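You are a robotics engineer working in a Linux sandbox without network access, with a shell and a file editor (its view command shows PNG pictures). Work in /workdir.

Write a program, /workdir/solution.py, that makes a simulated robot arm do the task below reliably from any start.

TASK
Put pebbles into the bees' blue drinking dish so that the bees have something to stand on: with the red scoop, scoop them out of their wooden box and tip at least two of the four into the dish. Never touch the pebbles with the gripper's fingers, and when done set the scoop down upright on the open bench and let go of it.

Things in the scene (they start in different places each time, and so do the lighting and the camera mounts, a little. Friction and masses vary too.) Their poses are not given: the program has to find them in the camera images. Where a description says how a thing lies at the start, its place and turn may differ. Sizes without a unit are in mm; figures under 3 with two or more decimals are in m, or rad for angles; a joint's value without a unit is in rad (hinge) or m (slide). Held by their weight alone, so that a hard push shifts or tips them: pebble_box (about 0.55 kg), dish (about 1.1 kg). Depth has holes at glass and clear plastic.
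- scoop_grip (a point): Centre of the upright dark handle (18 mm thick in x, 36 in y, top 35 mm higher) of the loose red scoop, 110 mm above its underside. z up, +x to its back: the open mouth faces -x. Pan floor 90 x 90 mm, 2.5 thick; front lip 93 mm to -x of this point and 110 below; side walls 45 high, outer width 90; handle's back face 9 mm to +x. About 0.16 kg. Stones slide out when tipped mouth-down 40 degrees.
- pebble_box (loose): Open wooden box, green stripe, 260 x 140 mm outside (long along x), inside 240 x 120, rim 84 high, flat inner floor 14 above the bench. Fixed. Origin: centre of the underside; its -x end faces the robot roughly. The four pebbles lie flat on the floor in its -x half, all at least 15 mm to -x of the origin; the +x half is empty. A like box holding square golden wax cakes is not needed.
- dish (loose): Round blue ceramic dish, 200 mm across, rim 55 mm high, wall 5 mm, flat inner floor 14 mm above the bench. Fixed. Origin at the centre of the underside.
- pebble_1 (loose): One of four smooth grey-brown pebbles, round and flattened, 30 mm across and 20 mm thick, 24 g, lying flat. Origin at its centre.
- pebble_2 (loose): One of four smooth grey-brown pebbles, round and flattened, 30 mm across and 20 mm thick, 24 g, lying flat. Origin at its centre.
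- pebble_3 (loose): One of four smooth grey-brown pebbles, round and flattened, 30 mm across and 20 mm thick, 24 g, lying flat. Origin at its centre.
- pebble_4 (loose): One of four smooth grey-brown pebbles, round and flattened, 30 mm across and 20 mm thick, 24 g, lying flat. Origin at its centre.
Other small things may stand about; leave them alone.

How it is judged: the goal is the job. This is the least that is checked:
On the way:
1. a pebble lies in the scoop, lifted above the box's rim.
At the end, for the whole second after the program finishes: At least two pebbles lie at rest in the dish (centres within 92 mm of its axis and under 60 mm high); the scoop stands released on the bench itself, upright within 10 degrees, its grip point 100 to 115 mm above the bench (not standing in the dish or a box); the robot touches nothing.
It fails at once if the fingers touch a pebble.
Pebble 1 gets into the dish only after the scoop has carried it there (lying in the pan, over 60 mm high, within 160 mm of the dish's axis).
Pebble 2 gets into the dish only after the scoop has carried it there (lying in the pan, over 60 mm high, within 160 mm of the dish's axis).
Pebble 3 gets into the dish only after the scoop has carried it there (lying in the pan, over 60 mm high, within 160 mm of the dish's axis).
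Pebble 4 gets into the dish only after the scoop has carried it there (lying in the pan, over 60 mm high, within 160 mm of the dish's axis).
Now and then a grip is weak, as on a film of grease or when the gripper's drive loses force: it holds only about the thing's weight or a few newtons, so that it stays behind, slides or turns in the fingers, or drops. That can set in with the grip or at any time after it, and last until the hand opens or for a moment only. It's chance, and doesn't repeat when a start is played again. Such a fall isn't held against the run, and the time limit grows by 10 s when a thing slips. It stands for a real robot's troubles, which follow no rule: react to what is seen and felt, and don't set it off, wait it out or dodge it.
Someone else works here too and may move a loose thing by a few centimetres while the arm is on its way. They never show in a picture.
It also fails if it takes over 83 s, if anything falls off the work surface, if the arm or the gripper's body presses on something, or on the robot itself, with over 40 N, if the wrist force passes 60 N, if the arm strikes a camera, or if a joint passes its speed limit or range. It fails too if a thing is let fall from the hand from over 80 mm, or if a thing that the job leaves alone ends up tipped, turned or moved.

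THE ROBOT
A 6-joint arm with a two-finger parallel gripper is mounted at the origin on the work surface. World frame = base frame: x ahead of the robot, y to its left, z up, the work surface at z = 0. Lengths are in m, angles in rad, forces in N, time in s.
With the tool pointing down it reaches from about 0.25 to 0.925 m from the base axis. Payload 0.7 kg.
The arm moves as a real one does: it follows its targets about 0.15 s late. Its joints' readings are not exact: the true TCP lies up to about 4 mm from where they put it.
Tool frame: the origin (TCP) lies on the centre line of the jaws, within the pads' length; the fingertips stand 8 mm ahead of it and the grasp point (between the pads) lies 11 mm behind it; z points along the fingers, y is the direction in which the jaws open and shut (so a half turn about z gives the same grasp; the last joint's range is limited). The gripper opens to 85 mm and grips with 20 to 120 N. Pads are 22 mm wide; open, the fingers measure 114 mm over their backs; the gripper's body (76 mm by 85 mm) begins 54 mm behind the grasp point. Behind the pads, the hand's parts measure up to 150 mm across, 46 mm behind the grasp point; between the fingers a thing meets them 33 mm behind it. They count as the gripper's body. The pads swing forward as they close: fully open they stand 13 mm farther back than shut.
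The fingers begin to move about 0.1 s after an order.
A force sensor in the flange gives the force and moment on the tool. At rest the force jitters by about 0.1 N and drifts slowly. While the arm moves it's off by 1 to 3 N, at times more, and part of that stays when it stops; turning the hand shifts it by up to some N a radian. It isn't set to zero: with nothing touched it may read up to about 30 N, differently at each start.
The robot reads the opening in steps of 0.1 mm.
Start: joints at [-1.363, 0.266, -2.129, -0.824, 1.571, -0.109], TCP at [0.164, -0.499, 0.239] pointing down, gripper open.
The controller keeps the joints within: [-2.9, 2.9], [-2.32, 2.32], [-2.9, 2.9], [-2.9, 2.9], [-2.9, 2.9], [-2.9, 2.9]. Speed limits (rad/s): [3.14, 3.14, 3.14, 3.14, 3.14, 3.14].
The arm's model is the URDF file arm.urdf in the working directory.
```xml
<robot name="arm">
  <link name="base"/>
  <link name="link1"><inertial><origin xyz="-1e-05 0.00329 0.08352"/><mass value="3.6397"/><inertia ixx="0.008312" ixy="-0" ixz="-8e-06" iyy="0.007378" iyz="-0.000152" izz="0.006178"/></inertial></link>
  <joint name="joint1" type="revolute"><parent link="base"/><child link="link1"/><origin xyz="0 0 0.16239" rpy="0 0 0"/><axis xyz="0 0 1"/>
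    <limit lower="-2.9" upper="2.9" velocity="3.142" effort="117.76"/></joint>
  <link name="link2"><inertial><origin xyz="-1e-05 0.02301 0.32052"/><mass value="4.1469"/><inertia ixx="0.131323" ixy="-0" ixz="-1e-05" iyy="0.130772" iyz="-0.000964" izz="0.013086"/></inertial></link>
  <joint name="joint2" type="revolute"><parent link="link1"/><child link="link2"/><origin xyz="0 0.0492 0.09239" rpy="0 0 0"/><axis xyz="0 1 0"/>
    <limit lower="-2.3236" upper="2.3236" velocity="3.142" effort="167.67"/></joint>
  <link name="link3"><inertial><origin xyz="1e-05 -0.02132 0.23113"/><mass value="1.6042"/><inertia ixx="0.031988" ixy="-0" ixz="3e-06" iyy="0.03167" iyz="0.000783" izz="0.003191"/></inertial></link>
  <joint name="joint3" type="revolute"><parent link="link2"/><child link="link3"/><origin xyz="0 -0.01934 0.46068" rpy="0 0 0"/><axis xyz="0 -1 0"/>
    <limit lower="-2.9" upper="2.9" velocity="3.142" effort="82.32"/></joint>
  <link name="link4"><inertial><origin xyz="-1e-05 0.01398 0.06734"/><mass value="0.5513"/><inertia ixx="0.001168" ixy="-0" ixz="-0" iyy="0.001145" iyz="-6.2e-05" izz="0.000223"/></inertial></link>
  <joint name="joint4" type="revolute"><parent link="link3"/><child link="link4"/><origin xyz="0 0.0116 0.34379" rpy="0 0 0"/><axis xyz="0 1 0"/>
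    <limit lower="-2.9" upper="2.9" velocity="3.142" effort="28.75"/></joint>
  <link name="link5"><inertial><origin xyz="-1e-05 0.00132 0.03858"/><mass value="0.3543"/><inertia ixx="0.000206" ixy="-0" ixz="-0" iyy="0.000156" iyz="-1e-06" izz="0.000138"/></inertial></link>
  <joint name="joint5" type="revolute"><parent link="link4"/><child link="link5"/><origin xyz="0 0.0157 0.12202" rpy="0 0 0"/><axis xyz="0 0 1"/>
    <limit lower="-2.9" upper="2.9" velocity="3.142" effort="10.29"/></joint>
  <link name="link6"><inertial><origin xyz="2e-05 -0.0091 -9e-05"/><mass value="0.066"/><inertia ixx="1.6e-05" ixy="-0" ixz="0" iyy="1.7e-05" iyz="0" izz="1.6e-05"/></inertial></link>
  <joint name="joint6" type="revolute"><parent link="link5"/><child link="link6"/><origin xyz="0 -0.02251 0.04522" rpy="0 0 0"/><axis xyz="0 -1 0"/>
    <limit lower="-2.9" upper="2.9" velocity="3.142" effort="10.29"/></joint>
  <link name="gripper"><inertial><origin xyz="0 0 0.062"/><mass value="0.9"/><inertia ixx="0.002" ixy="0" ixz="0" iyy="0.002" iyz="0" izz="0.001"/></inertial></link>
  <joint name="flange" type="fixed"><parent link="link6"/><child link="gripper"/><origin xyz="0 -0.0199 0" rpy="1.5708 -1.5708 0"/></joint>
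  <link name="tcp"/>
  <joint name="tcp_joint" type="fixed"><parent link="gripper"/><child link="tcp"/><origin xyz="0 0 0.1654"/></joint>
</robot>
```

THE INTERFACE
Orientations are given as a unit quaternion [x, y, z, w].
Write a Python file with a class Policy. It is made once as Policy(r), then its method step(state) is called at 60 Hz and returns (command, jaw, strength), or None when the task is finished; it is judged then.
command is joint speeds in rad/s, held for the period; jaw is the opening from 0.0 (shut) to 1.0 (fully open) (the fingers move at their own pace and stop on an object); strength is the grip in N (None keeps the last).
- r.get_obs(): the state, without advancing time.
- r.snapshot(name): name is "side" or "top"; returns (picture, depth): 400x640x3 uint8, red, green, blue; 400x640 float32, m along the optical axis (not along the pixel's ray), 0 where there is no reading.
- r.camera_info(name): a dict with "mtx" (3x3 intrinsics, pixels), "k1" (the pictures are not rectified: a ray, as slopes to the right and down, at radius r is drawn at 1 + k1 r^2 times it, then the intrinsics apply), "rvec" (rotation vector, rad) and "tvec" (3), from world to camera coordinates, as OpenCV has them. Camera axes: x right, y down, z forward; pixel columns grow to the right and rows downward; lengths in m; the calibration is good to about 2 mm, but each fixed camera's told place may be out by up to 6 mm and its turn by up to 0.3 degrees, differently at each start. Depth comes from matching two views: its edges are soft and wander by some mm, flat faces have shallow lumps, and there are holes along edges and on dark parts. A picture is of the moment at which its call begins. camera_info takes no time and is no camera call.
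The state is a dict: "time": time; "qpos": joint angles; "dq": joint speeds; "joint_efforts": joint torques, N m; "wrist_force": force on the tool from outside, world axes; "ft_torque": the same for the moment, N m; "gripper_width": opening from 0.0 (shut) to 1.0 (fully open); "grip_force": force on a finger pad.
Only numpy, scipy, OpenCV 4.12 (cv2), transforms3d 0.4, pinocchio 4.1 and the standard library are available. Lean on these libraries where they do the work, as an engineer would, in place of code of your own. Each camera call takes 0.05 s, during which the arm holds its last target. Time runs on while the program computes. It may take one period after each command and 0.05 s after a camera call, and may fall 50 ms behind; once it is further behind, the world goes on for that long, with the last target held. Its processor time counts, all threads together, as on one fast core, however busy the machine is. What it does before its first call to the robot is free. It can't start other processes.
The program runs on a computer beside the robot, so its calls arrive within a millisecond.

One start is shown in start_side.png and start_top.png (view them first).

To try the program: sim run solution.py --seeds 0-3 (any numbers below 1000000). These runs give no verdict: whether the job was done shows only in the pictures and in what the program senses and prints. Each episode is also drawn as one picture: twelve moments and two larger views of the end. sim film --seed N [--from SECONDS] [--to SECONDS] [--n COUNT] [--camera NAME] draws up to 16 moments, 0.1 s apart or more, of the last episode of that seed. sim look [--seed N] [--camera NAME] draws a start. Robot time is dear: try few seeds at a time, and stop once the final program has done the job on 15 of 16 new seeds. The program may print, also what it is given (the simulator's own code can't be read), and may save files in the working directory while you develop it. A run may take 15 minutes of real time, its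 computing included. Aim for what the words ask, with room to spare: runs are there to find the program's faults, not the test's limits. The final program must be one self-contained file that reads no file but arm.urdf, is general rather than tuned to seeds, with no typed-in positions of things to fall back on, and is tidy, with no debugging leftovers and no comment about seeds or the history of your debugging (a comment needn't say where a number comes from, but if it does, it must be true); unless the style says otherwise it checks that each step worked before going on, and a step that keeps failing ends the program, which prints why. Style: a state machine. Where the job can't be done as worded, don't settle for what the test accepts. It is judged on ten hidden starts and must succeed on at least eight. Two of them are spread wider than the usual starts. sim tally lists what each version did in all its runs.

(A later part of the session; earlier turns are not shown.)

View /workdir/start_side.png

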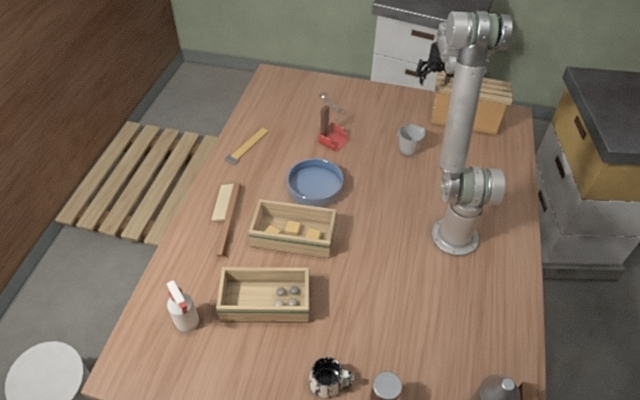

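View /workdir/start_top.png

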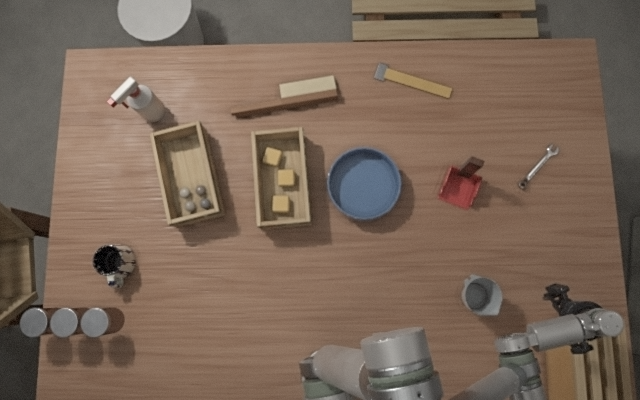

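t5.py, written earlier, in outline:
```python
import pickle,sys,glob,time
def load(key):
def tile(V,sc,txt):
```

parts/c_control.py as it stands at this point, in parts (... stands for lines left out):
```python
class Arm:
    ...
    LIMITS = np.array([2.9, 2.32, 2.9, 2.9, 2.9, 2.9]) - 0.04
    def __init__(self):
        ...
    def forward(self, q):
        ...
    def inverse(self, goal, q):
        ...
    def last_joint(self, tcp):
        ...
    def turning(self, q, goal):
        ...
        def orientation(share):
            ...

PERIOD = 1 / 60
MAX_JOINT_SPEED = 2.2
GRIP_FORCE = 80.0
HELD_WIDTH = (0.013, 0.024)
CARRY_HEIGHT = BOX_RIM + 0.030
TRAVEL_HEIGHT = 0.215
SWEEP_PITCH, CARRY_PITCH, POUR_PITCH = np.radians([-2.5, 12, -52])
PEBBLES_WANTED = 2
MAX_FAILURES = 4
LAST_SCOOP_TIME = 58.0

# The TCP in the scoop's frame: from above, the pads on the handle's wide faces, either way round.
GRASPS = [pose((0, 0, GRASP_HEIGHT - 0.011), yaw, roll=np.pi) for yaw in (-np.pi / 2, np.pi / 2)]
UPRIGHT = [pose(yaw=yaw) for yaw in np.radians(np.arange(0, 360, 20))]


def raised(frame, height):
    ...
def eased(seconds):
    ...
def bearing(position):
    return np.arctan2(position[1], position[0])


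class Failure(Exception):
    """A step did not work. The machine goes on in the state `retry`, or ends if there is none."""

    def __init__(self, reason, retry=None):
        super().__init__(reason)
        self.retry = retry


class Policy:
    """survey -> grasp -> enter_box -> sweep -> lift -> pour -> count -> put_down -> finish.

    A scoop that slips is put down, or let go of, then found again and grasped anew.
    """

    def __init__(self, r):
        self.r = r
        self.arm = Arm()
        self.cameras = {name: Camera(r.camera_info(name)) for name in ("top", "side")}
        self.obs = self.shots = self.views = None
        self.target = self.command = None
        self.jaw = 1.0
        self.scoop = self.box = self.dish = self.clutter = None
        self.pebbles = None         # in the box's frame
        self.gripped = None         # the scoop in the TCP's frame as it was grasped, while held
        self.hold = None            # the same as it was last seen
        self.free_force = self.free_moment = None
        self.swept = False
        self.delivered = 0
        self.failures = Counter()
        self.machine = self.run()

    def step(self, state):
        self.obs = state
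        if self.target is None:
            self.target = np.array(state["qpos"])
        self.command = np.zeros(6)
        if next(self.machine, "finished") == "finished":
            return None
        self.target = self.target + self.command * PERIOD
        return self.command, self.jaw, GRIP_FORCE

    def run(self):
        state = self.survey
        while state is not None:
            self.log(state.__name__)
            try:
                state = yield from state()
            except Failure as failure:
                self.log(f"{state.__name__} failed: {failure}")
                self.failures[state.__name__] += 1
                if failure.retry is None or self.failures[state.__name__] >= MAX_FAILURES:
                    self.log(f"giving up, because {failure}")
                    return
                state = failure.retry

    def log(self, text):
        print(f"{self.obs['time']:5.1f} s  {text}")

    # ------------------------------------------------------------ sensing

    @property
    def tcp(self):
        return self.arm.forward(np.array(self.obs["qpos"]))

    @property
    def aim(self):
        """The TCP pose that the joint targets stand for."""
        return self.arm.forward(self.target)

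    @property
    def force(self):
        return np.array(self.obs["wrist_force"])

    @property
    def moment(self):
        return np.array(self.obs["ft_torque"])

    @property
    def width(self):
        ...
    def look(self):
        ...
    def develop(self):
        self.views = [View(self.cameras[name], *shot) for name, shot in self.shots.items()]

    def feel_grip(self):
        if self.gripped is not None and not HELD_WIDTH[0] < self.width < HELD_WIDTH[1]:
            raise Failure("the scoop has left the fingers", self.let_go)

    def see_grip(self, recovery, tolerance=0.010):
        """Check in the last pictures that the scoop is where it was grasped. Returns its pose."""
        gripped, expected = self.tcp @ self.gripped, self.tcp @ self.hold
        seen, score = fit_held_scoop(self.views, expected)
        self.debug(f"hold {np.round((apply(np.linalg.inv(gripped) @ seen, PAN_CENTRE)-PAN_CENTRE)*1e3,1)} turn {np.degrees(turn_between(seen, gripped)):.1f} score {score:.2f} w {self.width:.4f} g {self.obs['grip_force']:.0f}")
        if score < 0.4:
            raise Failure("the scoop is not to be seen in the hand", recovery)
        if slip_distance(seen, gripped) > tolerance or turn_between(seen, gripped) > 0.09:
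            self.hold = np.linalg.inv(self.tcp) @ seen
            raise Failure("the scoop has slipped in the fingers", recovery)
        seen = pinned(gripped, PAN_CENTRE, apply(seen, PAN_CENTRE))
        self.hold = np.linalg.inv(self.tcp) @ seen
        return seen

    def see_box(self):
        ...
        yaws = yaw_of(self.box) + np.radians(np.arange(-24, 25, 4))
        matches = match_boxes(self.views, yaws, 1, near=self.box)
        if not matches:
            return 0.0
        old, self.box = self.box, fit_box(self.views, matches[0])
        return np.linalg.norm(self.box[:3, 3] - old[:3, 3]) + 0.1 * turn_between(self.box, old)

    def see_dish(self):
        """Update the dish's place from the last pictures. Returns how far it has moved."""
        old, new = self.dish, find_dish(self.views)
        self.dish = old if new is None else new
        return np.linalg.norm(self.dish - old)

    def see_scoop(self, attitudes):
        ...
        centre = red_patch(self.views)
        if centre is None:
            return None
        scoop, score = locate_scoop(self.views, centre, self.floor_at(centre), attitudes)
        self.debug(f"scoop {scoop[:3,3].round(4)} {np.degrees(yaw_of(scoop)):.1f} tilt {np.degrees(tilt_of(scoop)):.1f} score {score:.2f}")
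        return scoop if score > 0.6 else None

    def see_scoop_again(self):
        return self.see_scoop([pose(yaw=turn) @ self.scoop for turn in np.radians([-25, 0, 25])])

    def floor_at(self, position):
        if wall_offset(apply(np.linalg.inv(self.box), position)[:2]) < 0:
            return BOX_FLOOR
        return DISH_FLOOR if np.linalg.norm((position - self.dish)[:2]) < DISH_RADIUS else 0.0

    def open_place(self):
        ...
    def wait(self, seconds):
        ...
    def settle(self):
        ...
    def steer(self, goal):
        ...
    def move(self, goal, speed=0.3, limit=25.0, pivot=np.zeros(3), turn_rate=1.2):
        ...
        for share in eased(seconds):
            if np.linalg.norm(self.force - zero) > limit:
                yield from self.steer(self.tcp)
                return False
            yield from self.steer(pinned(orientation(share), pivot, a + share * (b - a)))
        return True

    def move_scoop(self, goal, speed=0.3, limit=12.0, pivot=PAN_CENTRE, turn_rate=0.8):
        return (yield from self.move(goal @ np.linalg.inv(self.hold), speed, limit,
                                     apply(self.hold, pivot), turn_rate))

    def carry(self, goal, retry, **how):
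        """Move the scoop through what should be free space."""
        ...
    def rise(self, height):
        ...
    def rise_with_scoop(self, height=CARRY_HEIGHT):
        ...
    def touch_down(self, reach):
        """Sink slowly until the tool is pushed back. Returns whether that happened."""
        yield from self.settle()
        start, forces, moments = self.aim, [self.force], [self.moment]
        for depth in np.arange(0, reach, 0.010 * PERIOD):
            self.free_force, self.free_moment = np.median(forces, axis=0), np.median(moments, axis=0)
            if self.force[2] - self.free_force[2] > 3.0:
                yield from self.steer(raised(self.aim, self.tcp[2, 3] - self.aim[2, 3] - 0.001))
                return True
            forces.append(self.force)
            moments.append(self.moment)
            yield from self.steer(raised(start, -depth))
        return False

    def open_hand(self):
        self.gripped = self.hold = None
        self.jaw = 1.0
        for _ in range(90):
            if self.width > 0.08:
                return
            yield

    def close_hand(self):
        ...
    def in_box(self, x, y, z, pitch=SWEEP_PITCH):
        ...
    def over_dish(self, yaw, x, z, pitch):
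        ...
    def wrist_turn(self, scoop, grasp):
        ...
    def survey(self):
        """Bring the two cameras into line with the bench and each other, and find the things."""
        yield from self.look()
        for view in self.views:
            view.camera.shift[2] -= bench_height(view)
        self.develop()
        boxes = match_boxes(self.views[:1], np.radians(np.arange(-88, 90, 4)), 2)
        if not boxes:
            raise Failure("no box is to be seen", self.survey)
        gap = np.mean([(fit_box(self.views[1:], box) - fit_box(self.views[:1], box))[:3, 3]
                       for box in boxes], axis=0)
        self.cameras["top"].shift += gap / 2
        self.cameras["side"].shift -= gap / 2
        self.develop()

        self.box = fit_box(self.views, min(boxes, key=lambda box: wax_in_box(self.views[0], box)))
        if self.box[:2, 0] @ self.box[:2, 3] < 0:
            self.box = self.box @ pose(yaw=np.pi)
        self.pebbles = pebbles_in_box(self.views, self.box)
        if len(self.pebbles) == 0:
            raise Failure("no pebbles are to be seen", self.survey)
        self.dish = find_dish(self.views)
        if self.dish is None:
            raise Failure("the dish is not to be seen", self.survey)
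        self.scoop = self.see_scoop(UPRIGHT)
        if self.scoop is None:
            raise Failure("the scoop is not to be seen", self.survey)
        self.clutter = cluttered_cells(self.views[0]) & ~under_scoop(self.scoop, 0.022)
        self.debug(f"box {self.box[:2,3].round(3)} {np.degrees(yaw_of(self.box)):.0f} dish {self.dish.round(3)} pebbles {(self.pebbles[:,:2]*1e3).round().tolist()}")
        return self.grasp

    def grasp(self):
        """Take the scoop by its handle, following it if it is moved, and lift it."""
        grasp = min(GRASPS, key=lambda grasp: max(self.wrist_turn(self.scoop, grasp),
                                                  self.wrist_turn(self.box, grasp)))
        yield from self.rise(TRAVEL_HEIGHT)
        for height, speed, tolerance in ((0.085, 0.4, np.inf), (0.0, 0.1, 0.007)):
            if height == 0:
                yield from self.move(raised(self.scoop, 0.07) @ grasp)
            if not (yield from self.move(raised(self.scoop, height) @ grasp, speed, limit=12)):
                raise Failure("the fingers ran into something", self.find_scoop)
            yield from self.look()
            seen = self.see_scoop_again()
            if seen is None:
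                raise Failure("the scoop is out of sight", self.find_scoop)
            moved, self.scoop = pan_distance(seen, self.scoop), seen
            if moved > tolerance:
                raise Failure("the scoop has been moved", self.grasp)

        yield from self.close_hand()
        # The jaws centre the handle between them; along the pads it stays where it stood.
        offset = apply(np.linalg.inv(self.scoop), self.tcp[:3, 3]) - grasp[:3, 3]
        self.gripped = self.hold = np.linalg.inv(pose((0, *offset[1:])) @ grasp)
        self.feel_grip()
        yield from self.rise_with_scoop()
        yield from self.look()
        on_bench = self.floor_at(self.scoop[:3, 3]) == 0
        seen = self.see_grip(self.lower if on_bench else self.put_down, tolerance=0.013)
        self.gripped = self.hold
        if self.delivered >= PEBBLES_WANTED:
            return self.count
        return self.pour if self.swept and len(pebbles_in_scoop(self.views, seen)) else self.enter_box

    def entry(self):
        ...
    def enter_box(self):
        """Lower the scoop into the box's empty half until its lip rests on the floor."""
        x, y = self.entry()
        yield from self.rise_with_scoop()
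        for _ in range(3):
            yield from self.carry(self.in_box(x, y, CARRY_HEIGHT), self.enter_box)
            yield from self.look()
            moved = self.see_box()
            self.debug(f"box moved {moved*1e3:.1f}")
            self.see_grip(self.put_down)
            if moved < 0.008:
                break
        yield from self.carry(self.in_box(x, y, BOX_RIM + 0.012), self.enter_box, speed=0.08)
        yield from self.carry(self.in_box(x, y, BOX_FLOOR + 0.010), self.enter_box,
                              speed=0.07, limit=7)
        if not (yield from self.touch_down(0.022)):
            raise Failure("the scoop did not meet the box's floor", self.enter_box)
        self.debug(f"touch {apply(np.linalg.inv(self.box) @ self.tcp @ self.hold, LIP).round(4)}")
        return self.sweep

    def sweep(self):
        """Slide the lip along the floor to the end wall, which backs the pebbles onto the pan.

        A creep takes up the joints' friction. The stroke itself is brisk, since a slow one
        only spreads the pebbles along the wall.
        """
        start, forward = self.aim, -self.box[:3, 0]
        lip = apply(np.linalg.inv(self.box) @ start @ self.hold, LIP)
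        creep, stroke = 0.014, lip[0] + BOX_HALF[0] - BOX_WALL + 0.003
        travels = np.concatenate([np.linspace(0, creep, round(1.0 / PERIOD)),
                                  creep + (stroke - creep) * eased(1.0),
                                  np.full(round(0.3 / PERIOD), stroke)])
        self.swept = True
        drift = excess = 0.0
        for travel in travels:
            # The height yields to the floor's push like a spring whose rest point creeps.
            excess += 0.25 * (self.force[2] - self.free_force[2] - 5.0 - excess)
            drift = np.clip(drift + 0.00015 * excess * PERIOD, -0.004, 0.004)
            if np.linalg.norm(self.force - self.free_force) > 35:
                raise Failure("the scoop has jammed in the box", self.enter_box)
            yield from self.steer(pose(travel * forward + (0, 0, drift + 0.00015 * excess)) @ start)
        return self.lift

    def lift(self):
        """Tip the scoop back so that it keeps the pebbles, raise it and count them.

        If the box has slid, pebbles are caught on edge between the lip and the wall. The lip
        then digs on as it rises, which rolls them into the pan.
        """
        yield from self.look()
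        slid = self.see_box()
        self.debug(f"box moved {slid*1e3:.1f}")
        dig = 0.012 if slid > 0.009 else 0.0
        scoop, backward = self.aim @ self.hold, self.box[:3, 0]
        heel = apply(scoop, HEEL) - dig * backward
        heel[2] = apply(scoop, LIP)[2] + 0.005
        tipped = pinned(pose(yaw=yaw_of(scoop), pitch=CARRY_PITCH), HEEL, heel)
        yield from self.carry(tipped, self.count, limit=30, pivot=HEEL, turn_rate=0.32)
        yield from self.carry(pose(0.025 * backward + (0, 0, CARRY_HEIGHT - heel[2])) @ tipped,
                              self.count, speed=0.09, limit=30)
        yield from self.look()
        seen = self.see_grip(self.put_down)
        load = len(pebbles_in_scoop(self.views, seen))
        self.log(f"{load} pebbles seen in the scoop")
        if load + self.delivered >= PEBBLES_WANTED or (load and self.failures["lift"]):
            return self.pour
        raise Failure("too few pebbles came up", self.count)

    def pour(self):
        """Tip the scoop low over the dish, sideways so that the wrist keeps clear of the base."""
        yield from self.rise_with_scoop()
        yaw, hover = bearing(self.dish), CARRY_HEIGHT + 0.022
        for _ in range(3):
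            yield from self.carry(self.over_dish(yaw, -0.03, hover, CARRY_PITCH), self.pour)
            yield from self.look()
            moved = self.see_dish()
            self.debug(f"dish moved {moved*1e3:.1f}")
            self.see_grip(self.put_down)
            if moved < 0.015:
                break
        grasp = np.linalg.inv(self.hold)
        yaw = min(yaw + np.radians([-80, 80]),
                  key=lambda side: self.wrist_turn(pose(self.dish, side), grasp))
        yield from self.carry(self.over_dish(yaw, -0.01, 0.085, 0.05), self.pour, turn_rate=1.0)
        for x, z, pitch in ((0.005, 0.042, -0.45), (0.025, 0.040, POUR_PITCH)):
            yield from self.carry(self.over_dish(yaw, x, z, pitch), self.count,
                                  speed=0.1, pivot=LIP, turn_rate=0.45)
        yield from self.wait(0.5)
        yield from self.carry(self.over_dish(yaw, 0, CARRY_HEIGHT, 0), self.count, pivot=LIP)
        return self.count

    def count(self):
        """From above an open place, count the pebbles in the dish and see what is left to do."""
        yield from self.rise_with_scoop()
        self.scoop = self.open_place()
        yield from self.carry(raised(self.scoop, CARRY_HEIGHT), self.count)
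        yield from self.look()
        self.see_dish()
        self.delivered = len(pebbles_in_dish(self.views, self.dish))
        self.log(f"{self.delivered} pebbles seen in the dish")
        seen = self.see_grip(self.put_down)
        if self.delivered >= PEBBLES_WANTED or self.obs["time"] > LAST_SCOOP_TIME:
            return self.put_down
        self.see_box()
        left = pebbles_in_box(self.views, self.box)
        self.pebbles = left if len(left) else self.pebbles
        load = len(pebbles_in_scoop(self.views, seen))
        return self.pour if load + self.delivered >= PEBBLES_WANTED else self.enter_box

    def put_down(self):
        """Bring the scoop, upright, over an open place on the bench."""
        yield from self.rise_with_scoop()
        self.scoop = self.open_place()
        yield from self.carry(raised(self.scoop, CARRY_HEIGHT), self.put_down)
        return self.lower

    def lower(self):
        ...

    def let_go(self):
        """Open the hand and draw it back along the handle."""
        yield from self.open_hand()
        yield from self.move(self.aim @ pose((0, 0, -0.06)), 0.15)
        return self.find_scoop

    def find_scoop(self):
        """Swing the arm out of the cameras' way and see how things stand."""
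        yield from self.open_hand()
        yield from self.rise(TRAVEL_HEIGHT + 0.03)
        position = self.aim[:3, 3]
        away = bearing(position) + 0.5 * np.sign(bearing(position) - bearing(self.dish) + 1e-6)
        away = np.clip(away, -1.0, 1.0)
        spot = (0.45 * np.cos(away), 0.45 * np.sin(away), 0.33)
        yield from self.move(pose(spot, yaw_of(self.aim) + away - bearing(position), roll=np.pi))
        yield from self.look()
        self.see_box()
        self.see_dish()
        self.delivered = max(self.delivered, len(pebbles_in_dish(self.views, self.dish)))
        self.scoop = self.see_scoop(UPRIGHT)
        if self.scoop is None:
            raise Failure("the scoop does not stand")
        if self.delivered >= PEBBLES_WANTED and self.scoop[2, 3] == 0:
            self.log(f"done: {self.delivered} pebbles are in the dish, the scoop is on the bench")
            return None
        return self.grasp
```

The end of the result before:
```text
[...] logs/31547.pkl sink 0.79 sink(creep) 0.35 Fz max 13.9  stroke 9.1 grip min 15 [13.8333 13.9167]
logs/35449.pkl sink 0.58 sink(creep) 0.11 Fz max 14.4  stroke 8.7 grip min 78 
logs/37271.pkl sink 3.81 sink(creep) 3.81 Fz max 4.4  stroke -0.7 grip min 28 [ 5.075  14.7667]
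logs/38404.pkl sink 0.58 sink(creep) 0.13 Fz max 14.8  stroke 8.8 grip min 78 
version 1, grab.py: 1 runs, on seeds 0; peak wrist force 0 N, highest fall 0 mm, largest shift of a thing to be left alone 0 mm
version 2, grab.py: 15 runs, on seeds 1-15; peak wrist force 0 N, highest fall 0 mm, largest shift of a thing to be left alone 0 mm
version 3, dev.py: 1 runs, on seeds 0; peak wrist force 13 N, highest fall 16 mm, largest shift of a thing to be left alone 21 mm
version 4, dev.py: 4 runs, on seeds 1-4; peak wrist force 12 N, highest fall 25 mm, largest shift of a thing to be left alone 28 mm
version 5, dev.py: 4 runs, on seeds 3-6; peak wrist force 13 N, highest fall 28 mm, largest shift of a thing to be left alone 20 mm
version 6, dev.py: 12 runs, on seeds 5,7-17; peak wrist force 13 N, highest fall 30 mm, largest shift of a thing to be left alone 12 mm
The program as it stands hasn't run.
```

```bash
cd /workdir; cat > t9.py <<'E'
from t5 import *
from multiprocessing import Pool
def one(key):
    L=list(load(key)); V0=L[0][1]; b0=L[1][0]['box']
    B=[fit_box(V0,b) for b in match_boxes(V0[:1],np.radians(np.arange(-88,90,4)),2)]; B.sort(key=lambda b:np.linalg.norm(b[:2,3]-b0[:2,3]))
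    s=key
    def f(b,V):
        n=fit_box(V,match_boxes(V,yaw_of(b)+np.radians(np.arange(-12,13,4)),1,b)[0]);D=np.linalg.inv(b)@n; return f"({D[0,3]*1e3:.0f},{D[1,3]*1e3:.0f},{np.degrees(yaw_of(D)):.1f}d)"
    for p,V in L[3:]: s+=f" {p['t']:.0f}:"+f(B[0],V)
    return s+f"  wax {f(B[1],L[-1][1])} dish {(find_dish(L[-1][1])-find_dish(V0))[:2]*1e3}"
with Pool(4) as P: print('\n'.join(P.map(one,sys.argv[1:] or sorted(k[5:-4] for k in glob.glob('logs/*.pkl')))))
E
OMP_NUM_THREADS=1 python t9.py; python - <<'E'
from dev import *
import pickle
np.set_printoptions(precision=1,suppress=True,linewidth=200)
a=Arm()
for key in ('09887','30819'):
  d=pickle.load(open(f'logs/{key}.pkl','rb'));r=d['rec'];L={x2:t for t,x2 in d['lines'][::-1]}
  P=[pickle.load(open(f'logs/{key}_{i}.pic','rb')) for i in range(d['n'])]
  p=[p for p in P if p['t']>L['lift']][0]
  f0=r[np.argmax(r[:,0]>L['sweep'])-40]
  for x in r[(r[:,0]>L['sweep']+1.5)&(r[:,0]<L['lift']+1.6)][::3]:
    B=np.linalg.inv(p['box']);print(round(x[0],2),apply(B@a.forward(x[15:21])@p['hold'],LIP)*1e3,apply(B@a.forward(x[21:27])@p['hold'],LIP)*1e3,x[7:10]-f0[7:10],round(x[11]-f0[11],2))
E
```

```text
07353 6:(-1,0,-0.3d) 7:(-0,0,-0.2d) 13:(-2,-1,0.2d) 15:(-9,1,-0.4d) 17:(-9,-0,-0.3d) 24:(-9,1,-0.3d) 30:(-9,1,-0.2d)  wax (0,-0,-0.1d) dish [-0.6  0.8]
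07811 6:(1,-0,-0.1d) 8:(1,-0,-0.3d) 13:(0,0,-0.0d) 16:(-5,-1,-0.2d) 18:(-5,-1,-0.1d) 25:(-5,-1,-0.5d) 32:(-6,0,-0.3d)  wax (-0,0,-0.1d) dish [-0.6  0.7]
09887 7:(0,-1,-0.1d) 9:(0,-1,0.1d) 14:(-1,-0,0.1d) 16:(-7,-1,-0.3d) 18:(-8,-1,-0.3d) 25:(-8,-1,-0.4d) 32:(-8,-0,-0.1d)  wax (-0,1,0.0d) dish [-0.1 -1.1]
10758 6:(0,-0,0.2d) 7:(0,-0,0.4d) 9:(0,-0,0.5d) 11:(0,-1,0.0d) 16:(-1,-1,-0.1d) 18:(-7,0,0.2d) 21:(-7,-0,0.1d) 27:(-7,-0,0.0d) 35:(-7,0,-0.1d)  wax (-1,-0,-0.2d) dish [-1.2 -1.1]
11273 6:(-0,0,-0.2d) 8:(0,1,0.1d) 13:(-0,0,0.1d) 15:(-6,0,-0.5d) 17:(-7,-0,-0.5d) 25:(-6,-0,-0.3d) 32:(-5,0,-0.4d)  wax (-0,-0,-0.3d) dish [-1.1  0.9]
18871 7:(-1,0,-0.6d) 9:(0,0,0.4d) 14:(-4,0,-0.0d) 17:(-9,1,0.2d) 18:(-9,1,-0.3d) 26:(-10,0,0.5d) 33:(-10,1,0.3d)  wax (-0,0,0.2d) dish [ 0.8 -0.1]
30819 6:(0,-1,0.2d) 7:(-0,-0,-0.2d) 10:(-1,-0,-0.1d) 11:(0,-0,0.1d) 17:(-6,-2,0.2d) 19:(-11,2,0.2d) 20:(-12,-0,0.2d) 27:(-12,2,0.6d) 33:(-11,2,0.6d)  wax (-1,-0,-0.1d) dish [-0.2  1.6]
31547 6:(0,-1,0.3d) 7:(0,-0,0.4d) 10:(-0,-1,-0.0d) 12:(0,-0,0.2d) 17:(-1,0,0.7d) 19:(-6,2,0.5d) 20:(-6,2,0.6d) 28:(-6,1,0.2d) 34:(-6,1,0.5d)  wax (1,0,-0.2d) dish [ 0.6 -0.2]
35449 6:(-0,-0,-0.1d) 8:(0,0,0.1d) 13:(-0,0,0.0d) 15:(-6,1,0.5d) 17:(-5,1,0.3d) 24:(-5,1,0.5d) 30:(-5,1,0.5d)  wax (0,-1,0.2d) dish [1.7 0.2]
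37271 6:(0,-0,-0.3d) 9:(0,-0,-0.4d) 14:(-7,-0,-1.4d) 16:(-9,1,-1.0d) 18:(-9,-0,-1.6d) 26:(-10,0,-1.4d) 29:(-9,-0,-1.6d) 31:(-10,0,-1.8d) 33:(-9,-0,-1.4d) 35:(-9,-0,-1.7d) 42:(-9,-0,-1.3d) 48:(-9,0,-1.7d)  wax (1,0,0.3d) dish [-0.3 -0.1]
38404 7:(0,0,-0.0d) 9:(0,0,-0.3d) 14:(-1,1,-0.2d) 16:(-7,2,0.3d) 18:(-7,2,-0.0d) 26:(-7,1,-0.0d) 32:(-7,1,0.2d)  wax (0,-1,0.3d) dish [-0.7 -1. ]
98598 6:(-1,0,0.4d) 7:(0,-0,-0.1d) 9:(-1,-0,0.2d) 10:(-0,-0,0.2d) 12:(-0,-0,-0.0d) 13:(-0,0,0.2d)  wax (-0,0,0.3d) dish [-0.1 -0. ]
13.28 [-47.8  -2.4  11.4] [-76.   -2.   12.8] [4.1 0.2 8.9] -0.05
13.32 [-55.4  -2.4  11.4] [-84.1  -2.   12.7] [2.4 0.2 8.1] -0.05
13.38 [-63.5  -2.4  11.4] [-91.9  -2.   12.8] [2.1 0.3 9.3] -0.02
13.42 [-71.6  -2.4  11.4] [-99.1  -2.   12.7] [ 3.  -0.1  8. ] 0.02
13.48 [-79.5  -2.4  11.4] [-105.6   -2.    12.8] [3.8 0.1 8.3] -0.08
13.52 [-87.3  -2.4  11.3] [-111.3   -2.    12.7] [4.2 0.1 7.9] -0.01
13.58 [-94.7  -2.3  11.3] [-116.    -2.    12.8] [ 3.8 -1.2  8.8] -0.03
13.62 [-101.2   -2.3   11.3] [-119.5   -2.    12.8] [ 2.5 -0.5  7.3] -0.13
13.68 [-107.1   -2.3   11.3] [-121.9   -2.    12.8] [3.4 0.5 7.6] -0.06
13.72 [-112.    -2.3   11.3] [-122.9   -2.    12.7] [ 2.9 -0.4  7. ] -0.04
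13.78 [-115.8   -2.2   11.3] [-123.    -2.    12.8] [3.4 0.2 7.4] -0.04
13.82 [-118.5   -2.2   11.3] [-123.    -2.    12.7] [ 3.2 -0.   6.7] -0.01
13.88 [-120.    -2.2   11.3] [-123.    -2.    12.7] [3.1 0.  6.9] -0.05
13.92 [-120.4   -2.2   11.4] [-123.    -2.    12.7] [ 4.3 -0.1  6.4] -0.4
13.98 [-120.7   -2.2   11.3] [-123.    -2.    12.7] [ 4.3 -0.3  6.8] -0.31
14.02 [-120.8   -2.2   11.3] [-123.    -2.    12.7] [4.1 0.2 7. ] -0.36
14.18 [-120.8   -2.2   11.3] [-123.    -2.    12.7] [4.5 0.1 6.7] -0.36
14.22 [-120.9   -2.2   11.3] [-123.    -2.    13.2] [ 4.5 -0.3  6.7] -0.37
14.28 [-120.9   -2.2   11.4] [-123.1   -2.    14.1] [ 4.1 -0.   5.7] -0.37
14.32 [-121.2   -2.1   11.4] [-123.1   -2.    15.6] [ 6.  -0.9  7.5] -0.72
14.38 [-123.3   -1.7   11.4] [-123.1   -2.    17.4] [3.6 0.6 6.6] -0.25
14.42 [-125.6   -1.7   11.6] [-123.1   -2.    19.6] [2.4 0.7 1.8] -0.33
14.48 [-127.6   -2.    12.1] [-123.   -2.   22.] [ 1.3  0.4 -1.6] -0.37
14.52 [-128.6   -2.2   13.3] [-122.8   -2.    24.6] [ 0.4  0.8 -1.9] -0.33
14.58 [-128.7   -2.5   15.1] [-122.6   -2.    27.2] [ 0.3 -0.  -1.6] -0.22
14.62 [-128.7   -2.6   17.3] [-122.4   -2.    29.8] [-0.9 -0.4 -0.8] -0.1
14.68 [-128.4   -2.7   19.7] [-122.    -2.    32.2] [ 0.1  0.2 -1. ] -0.14
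14.72 [-128.    -2.8   22.3] [-121.7   -2.    34.3] [-0.5  0.1 -2.5] -0.17
14.78 [-127.4   -2.9   25.2] [-121.4   -2.    36.1] [ 0.7  0.2 -2.7] -0.2
14.82 [-126.5   -3.1   28.3] [-121.1   -2.    37.5] [ 0.5  0.8 -2.2] -0.25
14.88 [-125.5   -3.3   31.4] [-121.    -2.    38.5] [ 0.2  0.2 -0.8] -0.29
14.92 [-124.6   -3.5   33.9] [-120.9   -2.    38.9] [ 0.3 -0.6 -1.2] -0.29
14.98 [-124.1   -3.5   35.6] [-120.8   -2.    39.1] [ 0.1 -0.7 -1.1] -0.29
15.02 [-123.9   -3.5   36.6] [-120.5   -2.    40.3] [ 0.   0.2 -1.9] -0.31
15.08 [-123.8   -3.5   37.4] [-120.    -2.    42.4] [ 0.1 -0.1 -1.3] -0.28
15.12 [-123.5   -3.3   38.2] [-119.2   -2.    45.4] [-0.1 -0.4 -1.1] -0.3
15.18 [-123.    -3.    39.1] [-118.2   -2.    49.2] [-0.4  0.1 -1. ] -0.3
15.22 [-122.8   -2.6   40.2] [-117.    -2.    53.8] [-0.3  0.2 -2.1] -0.3
15.28 [-122.1   -2.2   42.5] [-115.6   -2.    59.1] [ 0.1  0.  -2.4] -0.31
15.32 [-120.7   -2.    46.3] [-114.1   -2.    65. ] [-0.3  0.3 -2.9] -0.31
15.38 [-118.9   -2.    51.3] [-112.5   -2.    71.3] [-1.3  0.2 -1.5] -0.3
15.42 [-117.    -2.1   56.8] [-110.7   -2.    78. ] [ 0.3 -0.5 -0.6] -0.32
15.48 [-115.2   -2.1   62.7] [-109.    -2.    84.8] [ 0.4 -1.3 -1.4] -0.32
15.52 [-113.6   -2.1   68.8] [-107.2   -2.    91.6] [ 0.4 -0.2 -1.1] -0.32
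15.58 [-111.9   -2.2   75.3] [-105.4   -2.    98.4] [-0.1  0.3 -1.8] -0.3
15.62 [-110.1   -2.3   81.9] [-103.7   -2.   105. ] [ 0.1 -0.2 -1.2] -0.3
15.63 [-48.8  -0.8  14.7] [-76.    0.   16.2] [ 3.7  0.4 10.1] 0.11
15.68 [-56.5  -0.8  14.7] [-84.1   0.   16.2] [4.1 1.1 9. ] 0.09
15.73 [-64.5  -0.8  14.7] [-91.9   0.   16.2] [ 2.9 -0.9  8.2] 0.12
15.78 [-72.6  -0.7  14.6] [-99.1   0.   16. ] [ 4.1 -1.6  7.4] 0.07
15.83 [-80.5  -0.8  14.6] [-105.6    0.    16.1] [ 2.5 -1.2  7.9] 0.07
15.88 [-88.3  -0.8  14.6] [-111.3    0.    16.1] [ 3.4 -1.1  8.6] 0.15
15.93 [-95.6  -0.7  14.6] [-116.     0.    16.2] [ 2.8 -0.5  7.7] 0.07
15.98 [-102.1   -0.7   14.6] [-119.5    0.    16. ] [ 2.5 -1.   6.1] 0.03
16.03 [-107.9   -0.6   14.6] [-121.9    0.    16. ] [ 2.2 -0.6  7.3] 0.05
16.08 [-112.9   -0.6   14.6] [-122.9    0.    16. ] [ 2.4 -0.9  6.6] 0.09
16.13 [-116.6   -0.6   14.6] [-123.     0.    16.1] [ 2.8 -0.7  8. ] -0.25
16.18 [-118.6   -0.7   14.7] [-123.    0.   16.] [ 3.4 -0.2  6. ] -0.32
16.23 [-120.2   -0.6   14.7] [-123.    0.   16.] [ 3.1 -0.7  7.2] -0.16
16.28 [-121.    -0.6   14.7] [-123.     0.    16.1] [ 3.3 -0.3  6.9] -0.27
16.33 [-121.3   -0.7   14.7] [-123.     0.    16.1] [ 3.7 -0.1  7.1] -0.28
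16.38 [-121.5   -0.7   14.7] [-123.     0.    16.1] [ 3.7 -0.4  6.8] -0.3
16.53 [-121.6   -0.6   14.7] [-123.     0.    16.1] [ 3.6 -0.4  6.8] -0.3
16.58 [-121.6   -0.6   14.7] [-123.     0.    16.6] [ 3.3 -0.6  6.7] -0.29
16.63 [-121.7   -0.6   14.7] [-123.1    0.    17.5] [ 3.  -0.2  5.8] -0.28
16.68 [-121.9   -0.5   14.8] [-123.1    0.    18.9] [ 4.9 -1.5  6.8] -0.65
16.73 [-124.3    0.2   14.8] [-123.1    0.    20.8] [3.  0.7 5. ] -0.29
16.78 [-127.2    0.5   15.2] [-123.1    0.    22.9] [0.7 0.3 0.3] -0.23
16.83 [-128.7    0.8   16. ] [-123.     0.    25.4] [ 0.8 -0.4 -1.6] -0.33
16.88 [-129.     0.7   17.6] [-122.8    0.    28. ] [ 1.4  0.9 -1.5] -0.38
16.93 [-129.     0.4   19.5] [-122.6    0.    30.6] [ 0.6  1.5 -0. ] -0.29
16.98 [-128.9    0.3   21.7] [-122.4    0.    33.2] [ 0.1  0.  -0.5] -0.22
17.03 [-128.8    0.3   24.2] [-122.     0.    35.6] [-0.3 -0.  -0.2] -0.21
17.08 [-128.5    0.2   26.7] [-121.7    0.    37.7] [-0.1  0.6  0.2] -0.23
17.13 [-128.     0.1   29.2] [-121.4    0.    39.5] [0.9 1.3 0.1] -0.28
17.18 [-127.5    0.    31.7] [-121.1    0.    40.9] [ 0.   0.8 -0.1] -0.32
17.23 [-126.8   -0.1   34.4] [-121.     0.    41.8] [-0.2 -0.   0.5] -0.34
17.28 [-126.    -0.3   36.8] [-120.9    0.    42.3] [ 0.8  0.2 -0.5] -0.36
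17.33 [-125.2   -0.6   38.8] [-120.8    0.    42.5] [0.5 0.3 0. ] -0.39
17.38 [-124.7   -0.7   40.3] [-120.5    0.    43.7] [ 0.7  0.3 -0.4] -0.38
17.43 [-124.3   -0.8   41.4] [-119.9    0.    45.8] [ 0.8  0.1 -0.2] -0.36
17.48 [-123.8   -0.7   42.1] [-119.1    0.    48.9] [ 0.1 -0.4 -0.8] -0.38
17.53 [-123.4   -0.4   42.8] [-118.     0.    52.8] [-0.  -0.  -0.8] -0.41
17.58 [-123.     0.1   44.1] [-116.8    0.    57.6] [-0.6  0.  -1.1] -0.4
17.63 [-122.1    0.3   46.7] [-115.3    0.    62.9] [ 0.   0.1 -1. ] -0.37
17.68 [-120.5    0.3   50.7] [-113.7    0.    68.9] [-0.   0.6 -0.9] -0.38
17.73 [-118.6    0.2   55.5] [-112.     0.    75.3] [ 0.7  0.9 -1.3] -0.39
17.78 [-117.     0.1   60.9] [-110.2    0.    81.9] [ 0.7  1.  -1.2] -0.4
17.83 [-115.3    0.    66.6] [-108.4    0.    88.8] [ 1.1  1.1 -1.8] -0.38
17.88 [-113.7   -0.1   72.8] [-106.5    0.    95.6] [-0.6  1.2 -1.7] -0.39
17.93 [-111.9   -0.2   79.3] [-104.7    0.   102.2] [ 0.1 -1.2 -0.6] -0.37
17.98 [-110.    -0.3   86. ] [-103.     0.   108.6] [ 1.1 -0.1 -1.3] -0.37
```

```bash
cd /workdir; python - <<'E'
s=open('parts/c_control.py').read()
a=s.index("    def sweep(self)"); b=s.index("        load = len(")
s=s[:a]+'''    def sweep(self):
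        """Slide the lip along the floor to the end wall, which backs the pebbles onto the pan.

        A creep takes up the joints' friction. The stroke itself is brisk, since a slow one
        only spreads the pebbles along the wall.
        """
        start, forward, touch_height = self.aim, -self.box[:3, 0], self.tcp[2, 3]
        creep, stroke = 0.014, self.lip_gap(start) + 0.002
        travels = np.concatenate([np.linspace(0, creep, round(1.0 / PERIOD)),
                                  creep + (stroke - creep) * eased(1.0),
                                  np.full(round(0.3 / PERIOD), stroke)])
        self.swept = True
        drift = excess = 0.0
        for travel in travels:
            # The height yields to the floor's push like a spring whose rest point creeps.
            excess += 0.25 * (self.force[2] - self.free_force[2] - 5.0 - excess)
            drift = np.clip(drift + 0.00015 * excess * PERIOD, -0.004, 0.004)
            if np.linalg.norm(self.force - self.free_force) > 35:
                raise Failure("the scoop has jammed in the box", self.enter_box)
            self.handle_gave_way |= self.tcp[2, 3] < touch_height - 0.002
            yield from self.steer(pose(travel * forward + (0, 0, drift + 0.00015 * excess)) @ start)
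        return self.tip_back

    def tip_back(self):
        """Tip the scoop back so that it keeps the pebbles.

        If the lip has not reached the wall, pebbles are caught on edge between the two. The
        lip then digs on as it rises, which rolls them into the pan. Otherwise it first backs
        off, so as not to shove the box.
        """
        yield from self.look()
        self.see_box()
        gap = self.lip_gap(self.tcp)
        self.debug(f"gap {gap*1e3:.1f} shift {self.box_shift()*1e3:.1f}")
        backward = self.box[:3, 0]
        if gap < 0.006:
            yield from self.carry(pose(0.010 * backward + (0, 0, 0.002)) @ self.aim @ self.hold,
                                  self.count, speed=0.02, limit=30)
        scoop = self.aim @ self.hold
        heel = apply(scoop, HEEL) - (0.004 * backward if gap > 0.012 else 0)
        heel[2] = apply(scoop, LIP)[2] + 0.005
        tipped = pinned(pose(yaw=yaw_of(scoop), pitch=CARRY_PITCH), HEEL, heel)
        yield from self.carry(tipped, self.count, limit=30, pivot=HEEL, turn_rate=0.32)
        return self.restore_box

    def restore_box(self):
        """If the box has slid, push it back with the handle against its far wall."""
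        scoop = self.aim @ self.hold
        lip = apply(np.linalg.inv(self.box) @ scoop, LIP)
        heel = apply(np.linalg.inv(self.box) @ scoop, HEEL)
        lean = (BOX_RIM - heel[2]) * np.tan(CARRY_PITCH)
        touching = BOX_HALF[0] - BOX_WALL - lean - (heel[0] - lip[0])
        for attempt in range(3):
            yield from self.look()
            self.see_box()
            shift = self.box_shift()
            self.debug(f"shift {shift*1e3:.1f}")
            if shift < 0.004 or attempt == 2:
                break
            for x, speed in ((touching - 0.008, 0.15), (touching + shift + 0.001, 0.025)):
                yield from self.carry(self.in_box(x, 0, lip[2], CARRY_PITCH), self.count,
                                      speed=speed)
        if self.grip_is_weak():
            yield from self.carry(self.in_box(-0.035, 0, lip[2], CARRY_PITCH), self.lower)
            raise Failure("the grip is too weak to carry the pebbles", self.lower)
        return self.lift

    def lift(self):
        """Raise the scoop clear of the box's walls and count the pebbles in it."""
        x, y, _ = apply(np.linalg.inv(self.box) @ self.aim @ self.hold, LIP)
        above = self.in_box(np.clip(x, -0.088, -0.025), y, LOADED_LIP_HEIGHT, CARRY_PITCH)
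        yield from self.carry(above, self.count, speed=0.09, limit=20)
        yield from self.look()
        seen = self.see_grip(self.put_down)
'''+s[b:]
s=s.replace("SWEEP_PITCH, CARRY_PITCH, POUR_PITCH = np.radians([-2.5, 12, -52])\n","SWEEP_PITCH, CARRY_PITCH, POUR_PITCH = np.radians([-2.5, 12, -52])\nLOADED_LIP_HEIGHT = CARRY_HEIGHT + (HEEL[0] - LIP[0]) * np.sin(CARRY_PITCH)\n")
s=s.replace("yaw, hover = bearing(self.dish), CARRY_HEIGHT + 0.022","yaw = bearing(self.dish)").replace("self.over_dish(yaw, -0.03, hover, CARRY_PITCH), self.pour)","self.over_dish(yaw, -0.03, LOADED_LIP_HEIGHT, CARRY_PITCH),\n                                  self.pour)")
s=s.replace("LAST_SCOOP_TIME = 58.0","LAST_SCOOP_TIME, LAST_GRASP_TIME = 53.0, 72.0")
s=s.replace('''    def see_grip(self, recovery, tolerance=0.010):''','''    def grip_is_weak(self):
        return self.handle_gave_way or self.obs["grip_force"] < 0.7 * GRIP_FORCE

    def see_grip(self, recovery):''').replace("> tolerance or turn_between","> 0.013 or turn_between").replace(", tolerance=0.013)",")")
s=s.replace('''    def floor_at(''','''    def lip_gap(self, tcp):
        """How far the lip is from the box's near wall with the TCP at a pose."""
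        return apply(np.linalg.inv(self.box) @ tcp @ self.hold, LIP)[0] + BOX_HALF[0] - BOX_WALL

    def box_shift(self):
        """How far the box has been drawn towards the robot since the scoop went into it."""
        return (self.box_home - self.box[:3, 3]) @ self.box[:3, 0]

    def floor_at(''')
s=s.replace('''            self.see_grip(self.put_down)
            if moved < 0.008:
                break
''','''            if self.box_home is None or moved > 0.008:
                self.box_home = self.box[:3, 3]
            self.see_grip(self.put_down)
            if moved < 0.008:
                break
''')
s=s.replace("        self.free_force = self.free_moment = None\n        self.swept = False\n","        self.box_home = None        # where the box stood before the scoop went into it\n        self.free_force = None      # the force reading just before the last touch\n        self.handle_gave_way = self.swept = self.poured = False\n")
s=s.replace('''        start, forces, moments = self.aim, [self.force], [self.moment]''','''        start, forces = self.aim, [self.force]''').replace("self.free_force, self.free_moment = np.median(forces, axis=0), np.median(moments, axis=0)","self.free_force = np.median(forces, axis=0)").replace("            moments.append(self.moment)\n","")
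s=s.replace('''    @property
    def moment(self):
        return np.array(self.obs["ft_torque"])

''','')
s=s.replace("        self.gripped = self.hold = None\n        self.jaw = 1.0\n","        self.gripped = self.hold = None\n        self.handle_gave_way = False\n        self.jaw = 1.0\n")

a=s.index("        yield from self.rise(TRAVEL_HEIGHT)\n        for height"); b=s.index("        yield from self.close_hand()")
s=s[:a]+'''        yield from self.rise(TRAVEL_HEIGHT)
        yield from self.reach(self.scoop @ grasp @ pose((0, 0, -0.08)), 0.4)
        yield from self.follow_scoop()
        yield from self.reach(self.scoop @ grasp @ pose((0, 0, -0.065)), 0.2)
        yield from self.reach(self.scoop @ grasp, 0.1)
        if (yield from self.follow_scoop()) > 0.010:
            yield from self.reach(self.aim @ pose((0, 0, -0.065)), 0.15)
            raise Failure("the scoop has been moved", self.grasp)

'''+s[b:]
s=s.replace('''        seen = self.see_grip(self.lower if on_bench else self.put_down)
        self.gripped = self.hold
''','''        recovery = self.lower if on_bench else self.put_down
        seen = self.see_grip(recovery)
        if self.grip_is_weak():
            raise Failure("the grip is weak", recovery)
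        self.gripped = self.hold
''').replace('''        on_bench = self.floor_at(self.scoop[:3, 3]) == 0
        recovery = self.lower if on_bench else self.put_down
''','''        recovery = self.put_down if self.floor_at(self.scoop[:3, 3]) else self.lower
''')
s=s.replace('''    def see_scoop_again(self):
        return self.see_scoop([pose(yaw=turn) @ self.scoop for turn in np.radians([-25, 0, 25])])
''','''    def follow_scoop(self):
        """Look whether the loose scoop has been moved. Returns how far its handle has."""
        yield from self.look()
        seen = self.see_scoop([pose(yaw=turn) @ self.scoop for turn in np.radians([-25, 0, 25])])
        if seen is None:
            raise Failure("the scoop is out of sight", self.let_go)
        moved = np.linalg.norm((seen - self.scoop) @ (0, 0, GRASP_HEIGHT, 1))
        # With the arm in the picture, a small difference is no more than the look's own error.
        if moved > 0.005 or turn_between(seen, self.scoop) > 0.12:
            self.scoop = seen
        return moved
''')
s=s.replace('''    def move_scoop(''','''    def reach(self, goal, speed):
        """Move the empty hand through what should be free space."""
        if not (yield from self.move(goal, speed, limit=12)):
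            raise Failure("the hand ran into something", self.let_go)

    def move_scoop(''')
s=s.replace("        yield from self.wait(0.5)\n","        self.poured = True\n        yield from self.wait(0.5)\n")
a=s.index("        self.see_box()\n        left ="); b=s.index("    def put_down")
s=s[:a]+'''        if len(pebbles_in_scoop(self.views, seen)) + self.delivered >= PEBBLES_WANTED:
            return self.pour
        self.see_box()
        if not self.see_pebbles() and self.poured:
            return self.put_down
        return self.enter_box

'''+s[b:]
s=s.replace('''    def see_dish(self):''','''    def see_pebbles(self):
        """Update the places of the pebbles in the box if any show there. Returns their number."""
        seen = pebbles_in_box(self.views, self.box)
        if len(seen):
            self.pebbles = seen
        return len(seen)

    def see_dish(self):''')
s=s.replace('''        self.pebbles = pebbles_in_box(self.views, self.box)
        if len(self.pebbles) == 0:''','''        if not self.see_pebbles():''')
a=s.index("    def find_scoop(self)")
s=s[:a]+'''    def find_scoop(self):
        """Swing the arm out of the cameras' way, see how things stand and finish if all is done."""
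        yield from self.rise(TRAVEL_HEIGHT + 0.03)
        now = bearing(self.aim[:3, 3])
        away = min(np.arange(-1.2, 1.21, 0.05), key=lambda angle: abs(angle - now) + 10 * sum(
            max(0, 0.55 - abs(angle - thing)) for thing in (now, bearing(self.dish))))
        spot = (0.45 * np.cos(away), 0.45 * np.sin(away), 0.33)
        yield from self.move(pose(spot, yaw_of(self.aim) + away - now, roll=np.pi), 0.4)
        yield from self.look()
        self.see_box()
        self.see_dish()
        self.delivered = len(pebbles_in_dish(self.views, self.dish))
        self.scoop = self.see_scoop(UPRIGHT)
        if self.scoop is None:
            raise Failure("the scoop is not to be seen")
        standing = tilt_of(self.scoop) < 0.1 and self.scoop[2, 3] < 0.005
        if standing and self.delivered >= PEBBLES_WANTED:
            self.log(f"done: {self.delivered} pebbles are in the dish, the scoop is on the bench")
            return None
        if self.obs["time"] > LAST_GRASP_TIME:
            raise Failure(f"time has run out with {self.delivered} pebbles in the dish")
        return self.grasp
'''
open('parts/c_control.py','w').write(s)
E
cat > t10.py <<'E'
from t5 import *
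T=[]
for key,i in (('11273',3),('07811',3),('30819',6),('35449',6),('18871',6),('38404',7),('09887',7),('07353',6)):
    p,V=list(load(key))[i]; sc,s=fit_held_scoop(V,p['tcp']@p['hold']); P=pebbles_in_scoop(V,sc)
    g=np.stack(np.meshgrid(np.arange(-100,10,.5)*.001,np.arange(-55,55,.5)*.001,[.0145],indexing='ij'),-1)[:,:,0];col=[]
    for v in V:
        W=apply(sc,g.reshape(-1,3));px=v.camera.project(W)[0].reshape(*g.shape[:2],2).astype(np.float32)
        im=cv2.remap(v.rgb,px,None,1)[:,:,::-1].astype(np.uint8)
        w=cv2.applyColorMap(np.clip(cv2.remap(v.warmth,px,None,1)/.5*255,0,255).astype(np.uint8),cv2.COLORMAP_TURBO); w[~v.sees(W,.035).reshape(g.shape[:2])]//=3
        for q in P: cv2.circle(im,(int((q[1]+.055)*2000),int((q[0]-.054+.1)*2000)),4,(0,255,0))
        col+=[im,w]
    T.append(np.vstack(col))
cv2.imwrite('z.png',np.hstack(T))
E
python t10.py
```

View /workdir/z.png

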